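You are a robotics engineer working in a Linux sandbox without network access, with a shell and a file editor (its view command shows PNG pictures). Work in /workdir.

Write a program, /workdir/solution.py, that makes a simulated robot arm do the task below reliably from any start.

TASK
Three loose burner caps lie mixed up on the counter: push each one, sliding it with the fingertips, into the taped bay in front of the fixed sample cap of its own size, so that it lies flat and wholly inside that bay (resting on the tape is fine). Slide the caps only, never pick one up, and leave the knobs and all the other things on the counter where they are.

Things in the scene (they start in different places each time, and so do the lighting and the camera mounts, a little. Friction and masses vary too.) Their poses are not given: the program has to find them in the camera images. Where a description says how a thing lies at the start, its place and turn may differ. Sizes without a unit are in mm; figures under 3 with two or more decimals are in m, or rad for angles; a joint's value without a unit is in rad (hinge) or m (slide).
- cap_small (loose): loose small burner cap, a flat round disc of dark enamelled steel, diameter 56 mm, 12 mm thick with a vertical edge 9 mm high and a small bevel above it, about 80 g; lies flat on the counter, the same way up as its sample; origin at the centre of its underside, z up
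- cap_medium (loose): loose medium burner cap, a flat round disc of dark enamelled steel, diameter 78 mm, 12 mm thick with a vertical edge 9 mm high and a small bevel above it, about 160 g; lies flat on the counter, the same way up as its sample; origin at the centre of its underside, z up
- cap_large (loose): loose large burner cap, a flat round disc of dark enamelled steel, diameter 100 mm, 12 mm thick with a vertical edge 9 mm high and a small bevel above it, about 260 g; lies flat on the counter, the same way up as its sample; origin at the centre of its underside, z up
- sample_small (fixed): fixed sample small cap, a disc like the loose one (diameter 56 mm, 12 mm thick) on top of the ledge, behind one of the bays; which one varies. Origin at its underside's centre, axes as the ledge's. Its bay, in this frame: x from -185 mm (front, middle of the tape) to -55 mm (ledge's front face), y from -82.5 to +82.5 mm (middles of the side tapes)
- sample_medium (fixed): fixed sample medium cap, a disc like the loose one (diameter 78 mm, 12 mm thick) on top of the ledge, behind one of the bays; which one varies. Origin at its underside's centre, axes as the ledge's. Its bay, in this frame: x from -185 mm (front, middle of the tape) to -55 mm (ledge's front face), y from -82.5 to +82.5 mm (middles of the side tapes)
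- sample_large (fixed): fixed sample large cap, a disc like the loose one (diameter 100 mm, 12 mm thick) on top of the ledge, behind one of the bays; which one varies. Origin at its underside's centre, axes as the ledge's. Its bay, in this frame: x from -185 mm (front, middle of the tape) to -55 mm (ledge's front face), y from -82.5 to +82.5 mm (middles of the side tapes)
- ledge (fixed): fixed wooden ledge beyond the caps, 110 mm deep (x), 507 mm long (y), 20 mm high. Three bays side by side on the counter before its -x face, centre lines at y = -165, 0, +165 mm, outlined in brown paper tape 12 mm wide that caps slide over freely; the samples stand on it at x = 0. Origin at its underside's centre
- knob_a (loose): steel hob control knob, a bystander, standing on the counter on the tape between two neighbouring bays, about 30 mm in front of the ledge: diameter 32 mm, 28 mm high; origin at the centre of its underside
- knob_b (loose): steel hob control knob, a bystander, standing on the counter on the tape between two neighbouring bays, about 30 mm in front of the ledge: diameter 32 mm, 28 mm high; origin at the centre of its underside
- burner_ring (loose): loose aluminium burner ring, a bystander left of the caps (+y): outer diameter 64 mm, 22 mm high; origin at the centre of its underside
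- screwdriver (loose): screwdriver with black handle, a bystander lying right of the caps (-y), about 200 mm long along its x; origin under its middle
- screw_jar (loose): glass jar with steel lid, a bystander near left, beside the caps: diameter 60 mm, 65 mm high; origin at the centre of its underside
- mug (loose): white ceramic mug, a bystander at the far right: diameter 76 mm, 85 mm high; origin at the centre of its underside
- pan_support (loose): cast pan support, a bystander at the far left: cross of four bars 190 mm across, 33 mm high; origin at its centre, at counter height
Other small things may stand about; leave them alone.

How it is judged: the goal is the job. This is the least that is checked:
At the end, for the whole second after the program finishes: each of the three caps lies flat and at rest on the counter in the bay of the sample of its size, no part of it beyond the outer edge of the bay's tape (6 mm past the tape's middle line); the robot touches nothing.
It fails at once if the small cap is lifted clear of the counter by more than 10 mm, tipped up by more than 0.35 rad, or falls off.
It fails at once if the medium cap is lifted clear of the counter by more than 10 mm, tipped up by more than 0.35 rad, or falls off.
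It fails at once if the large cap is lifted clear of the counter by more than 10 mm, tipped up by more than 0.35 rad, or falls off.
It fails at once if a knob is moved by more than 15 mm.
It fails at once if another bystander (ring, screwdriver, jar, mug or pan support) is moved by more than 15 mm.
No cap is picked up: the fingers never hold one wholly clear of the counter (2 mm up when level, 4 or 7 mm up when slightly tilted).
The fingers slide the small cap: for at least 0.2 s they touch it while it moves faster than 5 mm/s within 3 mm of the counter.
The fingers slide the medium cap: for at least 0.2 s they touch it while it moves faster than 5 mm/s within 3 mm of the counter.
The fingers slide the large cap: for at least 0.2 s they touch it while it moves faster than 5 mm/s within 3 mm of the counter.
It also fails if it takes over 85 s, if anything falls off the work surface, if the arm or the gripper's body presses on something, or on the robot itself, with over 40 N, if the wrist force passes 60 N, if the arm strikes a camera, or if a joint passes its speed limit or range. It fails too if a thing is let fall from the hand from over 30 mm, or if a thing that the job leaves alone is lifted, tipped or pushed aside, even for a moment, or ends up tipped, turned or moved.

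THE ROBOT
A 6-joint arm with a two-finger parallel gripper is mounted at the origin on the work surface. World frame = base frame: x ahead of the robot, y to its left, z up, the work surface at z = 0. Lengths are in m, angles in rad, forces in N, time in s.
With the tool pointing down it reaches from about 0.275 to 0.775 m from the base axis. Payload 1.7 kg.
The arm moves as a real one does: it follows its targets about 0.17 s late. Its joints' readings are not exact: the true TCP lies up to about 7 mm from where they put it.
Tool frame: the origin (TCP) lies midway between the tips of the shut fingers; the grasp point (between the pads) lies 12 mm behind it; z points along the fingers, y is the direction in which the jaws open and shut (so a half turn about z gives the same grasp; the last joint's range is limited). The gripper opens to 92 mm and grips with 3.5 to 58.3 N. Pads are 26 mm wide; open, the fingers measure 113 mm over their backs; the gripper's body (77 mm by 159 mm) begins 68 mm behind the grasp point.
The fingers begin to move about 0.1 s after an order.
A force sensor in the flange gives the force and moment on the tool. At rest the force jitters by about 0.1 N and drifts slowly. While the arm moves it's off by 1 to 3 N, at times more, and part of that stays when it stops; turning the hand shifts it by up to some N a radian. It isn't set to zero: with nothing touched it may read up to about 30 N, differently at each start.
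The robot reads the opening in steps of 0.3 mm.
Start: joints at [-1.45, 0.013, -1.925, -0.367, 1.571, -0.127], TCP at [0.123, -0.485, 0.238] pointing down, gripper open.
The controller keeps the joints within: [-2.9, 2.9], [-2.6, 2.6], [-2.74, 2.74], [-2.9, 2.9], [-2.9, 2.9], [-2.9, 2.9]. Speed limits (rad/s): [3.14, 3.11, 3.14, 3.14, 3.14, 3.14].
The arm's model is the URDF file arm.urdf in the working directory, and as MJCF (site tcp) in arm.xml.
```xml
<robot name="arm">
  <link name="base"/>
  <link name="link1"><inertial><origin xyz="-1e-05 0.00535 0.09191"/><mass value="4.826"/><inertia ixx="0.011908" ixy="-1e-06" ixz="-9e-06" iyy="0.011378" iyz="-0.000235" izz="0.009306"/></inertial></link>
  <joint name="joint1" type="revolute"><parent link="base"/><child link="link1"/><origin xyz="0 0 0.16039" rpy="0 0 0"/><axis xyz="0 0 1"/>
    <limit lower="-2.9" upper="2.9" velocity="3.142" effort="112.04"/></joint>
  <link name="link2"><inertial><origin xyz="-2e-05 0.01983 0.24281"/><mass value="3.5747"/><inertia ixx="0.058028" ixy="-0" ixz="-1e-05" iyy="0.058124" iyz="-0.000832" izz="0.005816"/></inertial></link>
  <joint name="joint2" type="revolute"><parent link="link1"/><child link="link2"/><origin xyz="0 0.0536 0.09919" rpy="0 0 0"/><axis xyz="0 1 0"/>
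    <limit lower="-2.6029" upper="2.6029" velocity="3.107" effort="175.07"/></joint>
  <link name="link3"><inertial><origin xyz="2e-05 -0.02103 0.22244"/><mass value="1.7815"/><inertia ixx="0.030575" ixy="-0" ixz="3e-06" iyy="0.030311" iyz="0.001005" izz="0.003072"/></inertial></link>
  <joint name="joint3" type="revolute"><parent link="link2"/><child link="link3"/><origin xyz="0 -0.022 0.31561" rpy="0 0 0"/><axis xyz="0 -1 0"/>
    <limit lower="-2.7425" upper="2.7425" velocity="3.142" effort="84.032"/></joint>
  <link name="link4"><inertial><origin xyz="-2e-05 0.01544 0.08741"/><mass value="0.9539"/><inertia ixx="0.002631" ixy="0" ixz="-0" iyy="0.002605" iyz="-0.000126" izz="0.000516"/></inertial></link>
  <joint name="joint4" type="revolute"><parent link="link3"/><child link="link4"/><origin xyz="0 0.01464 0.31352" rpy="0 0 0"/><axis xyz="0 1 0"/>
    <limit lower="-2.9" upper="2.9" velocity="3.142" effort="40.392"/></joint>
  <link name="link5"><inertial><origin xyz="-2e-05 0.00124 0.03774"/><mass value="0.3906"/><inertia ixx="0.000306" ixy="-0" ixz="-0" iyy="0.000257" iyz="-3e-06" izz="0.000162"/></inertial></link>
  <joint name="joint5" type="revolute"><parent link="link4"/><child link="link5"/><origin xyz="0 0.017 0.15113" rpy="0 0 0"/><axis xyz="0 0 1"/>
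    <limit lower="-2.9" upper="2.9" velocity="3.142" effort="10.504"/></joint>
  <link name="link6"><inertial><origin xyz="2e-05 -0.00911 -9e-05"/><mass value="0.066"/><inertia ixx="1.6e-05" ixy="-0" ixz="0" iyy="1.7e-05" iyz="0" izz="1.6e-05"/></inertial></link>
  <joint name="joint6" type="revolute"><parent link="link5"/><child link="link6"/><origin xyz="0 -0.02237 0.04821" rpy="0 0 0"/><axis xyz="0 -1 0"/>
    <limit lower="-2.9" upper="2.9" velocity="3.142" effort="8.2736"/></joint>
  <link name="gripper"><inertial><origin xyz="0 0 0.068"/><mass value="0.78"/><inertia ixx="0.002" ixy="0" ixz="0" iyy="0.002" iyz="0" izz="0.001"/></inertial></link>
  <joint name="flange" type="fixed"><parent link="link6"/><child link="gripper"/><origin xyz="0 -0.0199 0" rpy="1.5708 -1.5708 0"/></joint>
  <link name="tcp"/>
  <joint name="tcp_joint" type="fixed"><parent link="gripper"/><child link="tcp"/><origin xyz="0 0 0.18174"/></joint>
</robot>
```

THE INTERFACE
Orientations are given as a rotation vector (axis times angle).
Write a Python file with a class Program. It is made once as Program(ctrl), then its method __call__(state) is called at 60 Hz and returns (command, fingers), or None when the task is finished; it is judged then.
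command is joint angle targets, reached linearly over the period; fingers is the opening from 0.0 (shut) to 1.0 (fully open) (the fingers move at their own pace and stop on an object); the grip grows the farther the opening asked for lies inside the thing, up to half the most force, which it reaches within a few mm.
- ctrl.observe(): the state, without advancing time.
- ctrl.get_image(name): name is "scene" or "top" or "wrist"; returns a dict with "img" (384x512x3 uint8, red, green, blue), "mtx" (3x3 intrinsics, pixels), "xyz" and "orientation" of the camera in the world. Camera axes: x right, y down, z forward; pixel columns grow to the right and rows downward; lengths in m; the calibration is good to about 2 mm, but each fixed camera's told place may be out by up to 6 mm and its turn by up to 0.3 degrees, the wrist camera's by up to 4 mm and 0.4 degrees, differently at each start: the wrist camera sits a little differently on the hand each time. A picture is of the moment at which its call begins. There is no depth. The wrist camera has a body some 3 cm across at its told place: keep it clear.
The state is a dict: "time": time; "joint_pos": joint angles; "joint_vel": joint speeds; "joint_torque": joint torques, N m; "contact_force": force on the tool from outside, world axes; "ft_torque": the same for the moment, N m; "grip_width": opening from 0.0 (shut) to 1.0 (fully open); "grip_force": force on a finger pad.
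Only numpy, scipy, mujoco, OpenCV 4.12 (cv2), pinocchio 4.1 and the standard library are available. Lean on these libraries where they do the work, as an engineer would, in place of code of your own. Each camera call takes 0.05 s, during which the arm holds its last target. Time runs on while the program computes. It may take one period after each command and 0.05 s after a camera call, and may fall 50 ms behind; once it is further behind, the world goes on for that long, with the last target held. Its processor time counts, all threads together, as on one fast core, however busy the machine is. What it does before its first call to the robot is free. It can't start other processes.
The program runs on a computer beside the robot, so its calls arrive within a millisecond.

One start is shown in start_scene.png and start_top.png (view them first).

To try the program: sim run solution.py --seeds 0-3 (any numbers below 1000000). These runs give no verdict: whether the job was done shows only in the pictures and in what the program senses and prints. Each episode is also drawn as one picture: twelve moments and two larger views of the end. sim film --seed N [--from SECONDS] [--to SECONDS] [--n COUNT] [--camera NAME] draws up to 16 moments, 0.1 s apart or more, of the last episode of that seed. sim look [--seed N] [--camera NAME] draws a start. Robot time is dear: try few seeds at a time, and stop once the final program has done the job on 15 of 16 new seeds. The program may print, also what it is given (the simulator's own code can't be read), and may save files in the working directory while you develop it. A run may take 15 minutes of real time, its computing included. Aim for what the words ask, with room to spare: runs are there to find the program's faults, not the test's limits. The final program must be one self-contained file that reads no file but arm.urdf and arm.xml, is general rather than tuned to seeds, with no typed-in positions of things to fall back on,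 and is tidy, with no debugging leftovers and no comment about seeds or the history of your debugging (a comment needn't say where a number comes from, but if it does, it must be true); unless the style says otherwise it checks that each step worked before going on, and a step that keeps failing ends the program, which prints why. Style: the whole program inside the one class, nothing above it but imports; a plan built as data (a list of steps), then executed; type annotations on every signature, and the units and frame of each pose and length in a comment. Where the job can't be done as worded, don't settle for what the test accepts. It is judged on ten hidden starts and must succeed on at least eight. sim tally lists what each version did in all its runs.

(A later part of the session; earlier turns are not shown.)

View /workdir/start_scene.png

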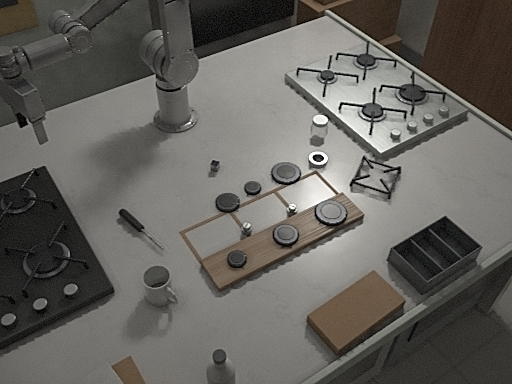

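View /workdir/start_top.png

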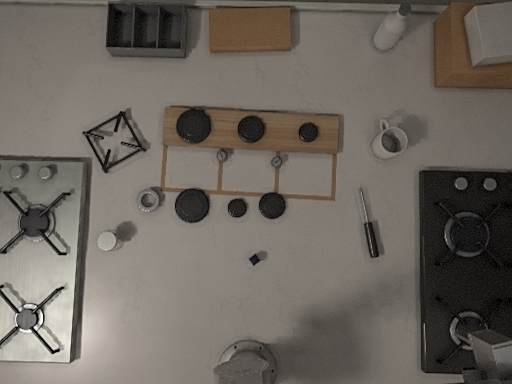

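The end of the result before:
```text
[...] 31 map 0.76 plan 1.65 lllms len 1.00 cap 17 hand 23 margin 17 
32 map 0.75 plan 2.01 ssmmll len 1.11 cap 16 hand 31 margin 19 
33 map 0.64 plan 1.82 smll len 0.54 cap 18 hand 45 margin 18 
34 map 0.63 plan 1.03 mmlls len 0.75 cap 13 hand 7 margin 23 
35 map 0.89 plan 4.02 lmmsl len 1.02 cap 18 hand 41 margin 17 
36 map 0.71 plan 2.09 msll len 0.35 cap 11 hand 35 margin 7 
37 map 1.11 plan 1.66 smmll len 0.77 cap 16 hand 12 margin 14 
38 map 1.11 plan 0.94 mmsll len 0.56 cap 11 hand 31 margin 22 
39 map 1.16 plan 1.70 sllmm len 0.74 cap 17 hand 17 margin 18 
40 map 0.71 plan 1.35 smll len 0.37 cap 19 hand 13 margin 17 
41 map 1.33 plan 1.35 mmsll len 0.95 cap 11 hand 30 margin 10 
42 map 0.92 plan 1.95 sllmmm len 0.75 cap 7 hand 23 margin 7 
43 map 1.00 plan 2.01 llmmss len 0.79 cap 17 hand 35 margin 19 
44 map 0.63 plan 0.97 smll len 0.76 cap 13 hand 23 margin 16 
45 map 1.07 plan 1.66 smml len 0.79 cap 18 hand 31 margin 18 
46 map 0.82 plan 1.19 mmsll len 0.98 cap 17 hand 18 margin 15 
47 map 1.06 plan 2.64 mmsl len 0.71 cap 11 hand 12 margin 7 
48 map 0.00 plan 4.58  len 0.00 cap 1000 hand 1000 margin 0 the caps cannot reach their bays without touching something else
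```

View /workdir/dev/o0.png

View /workdir/dev/o1.png

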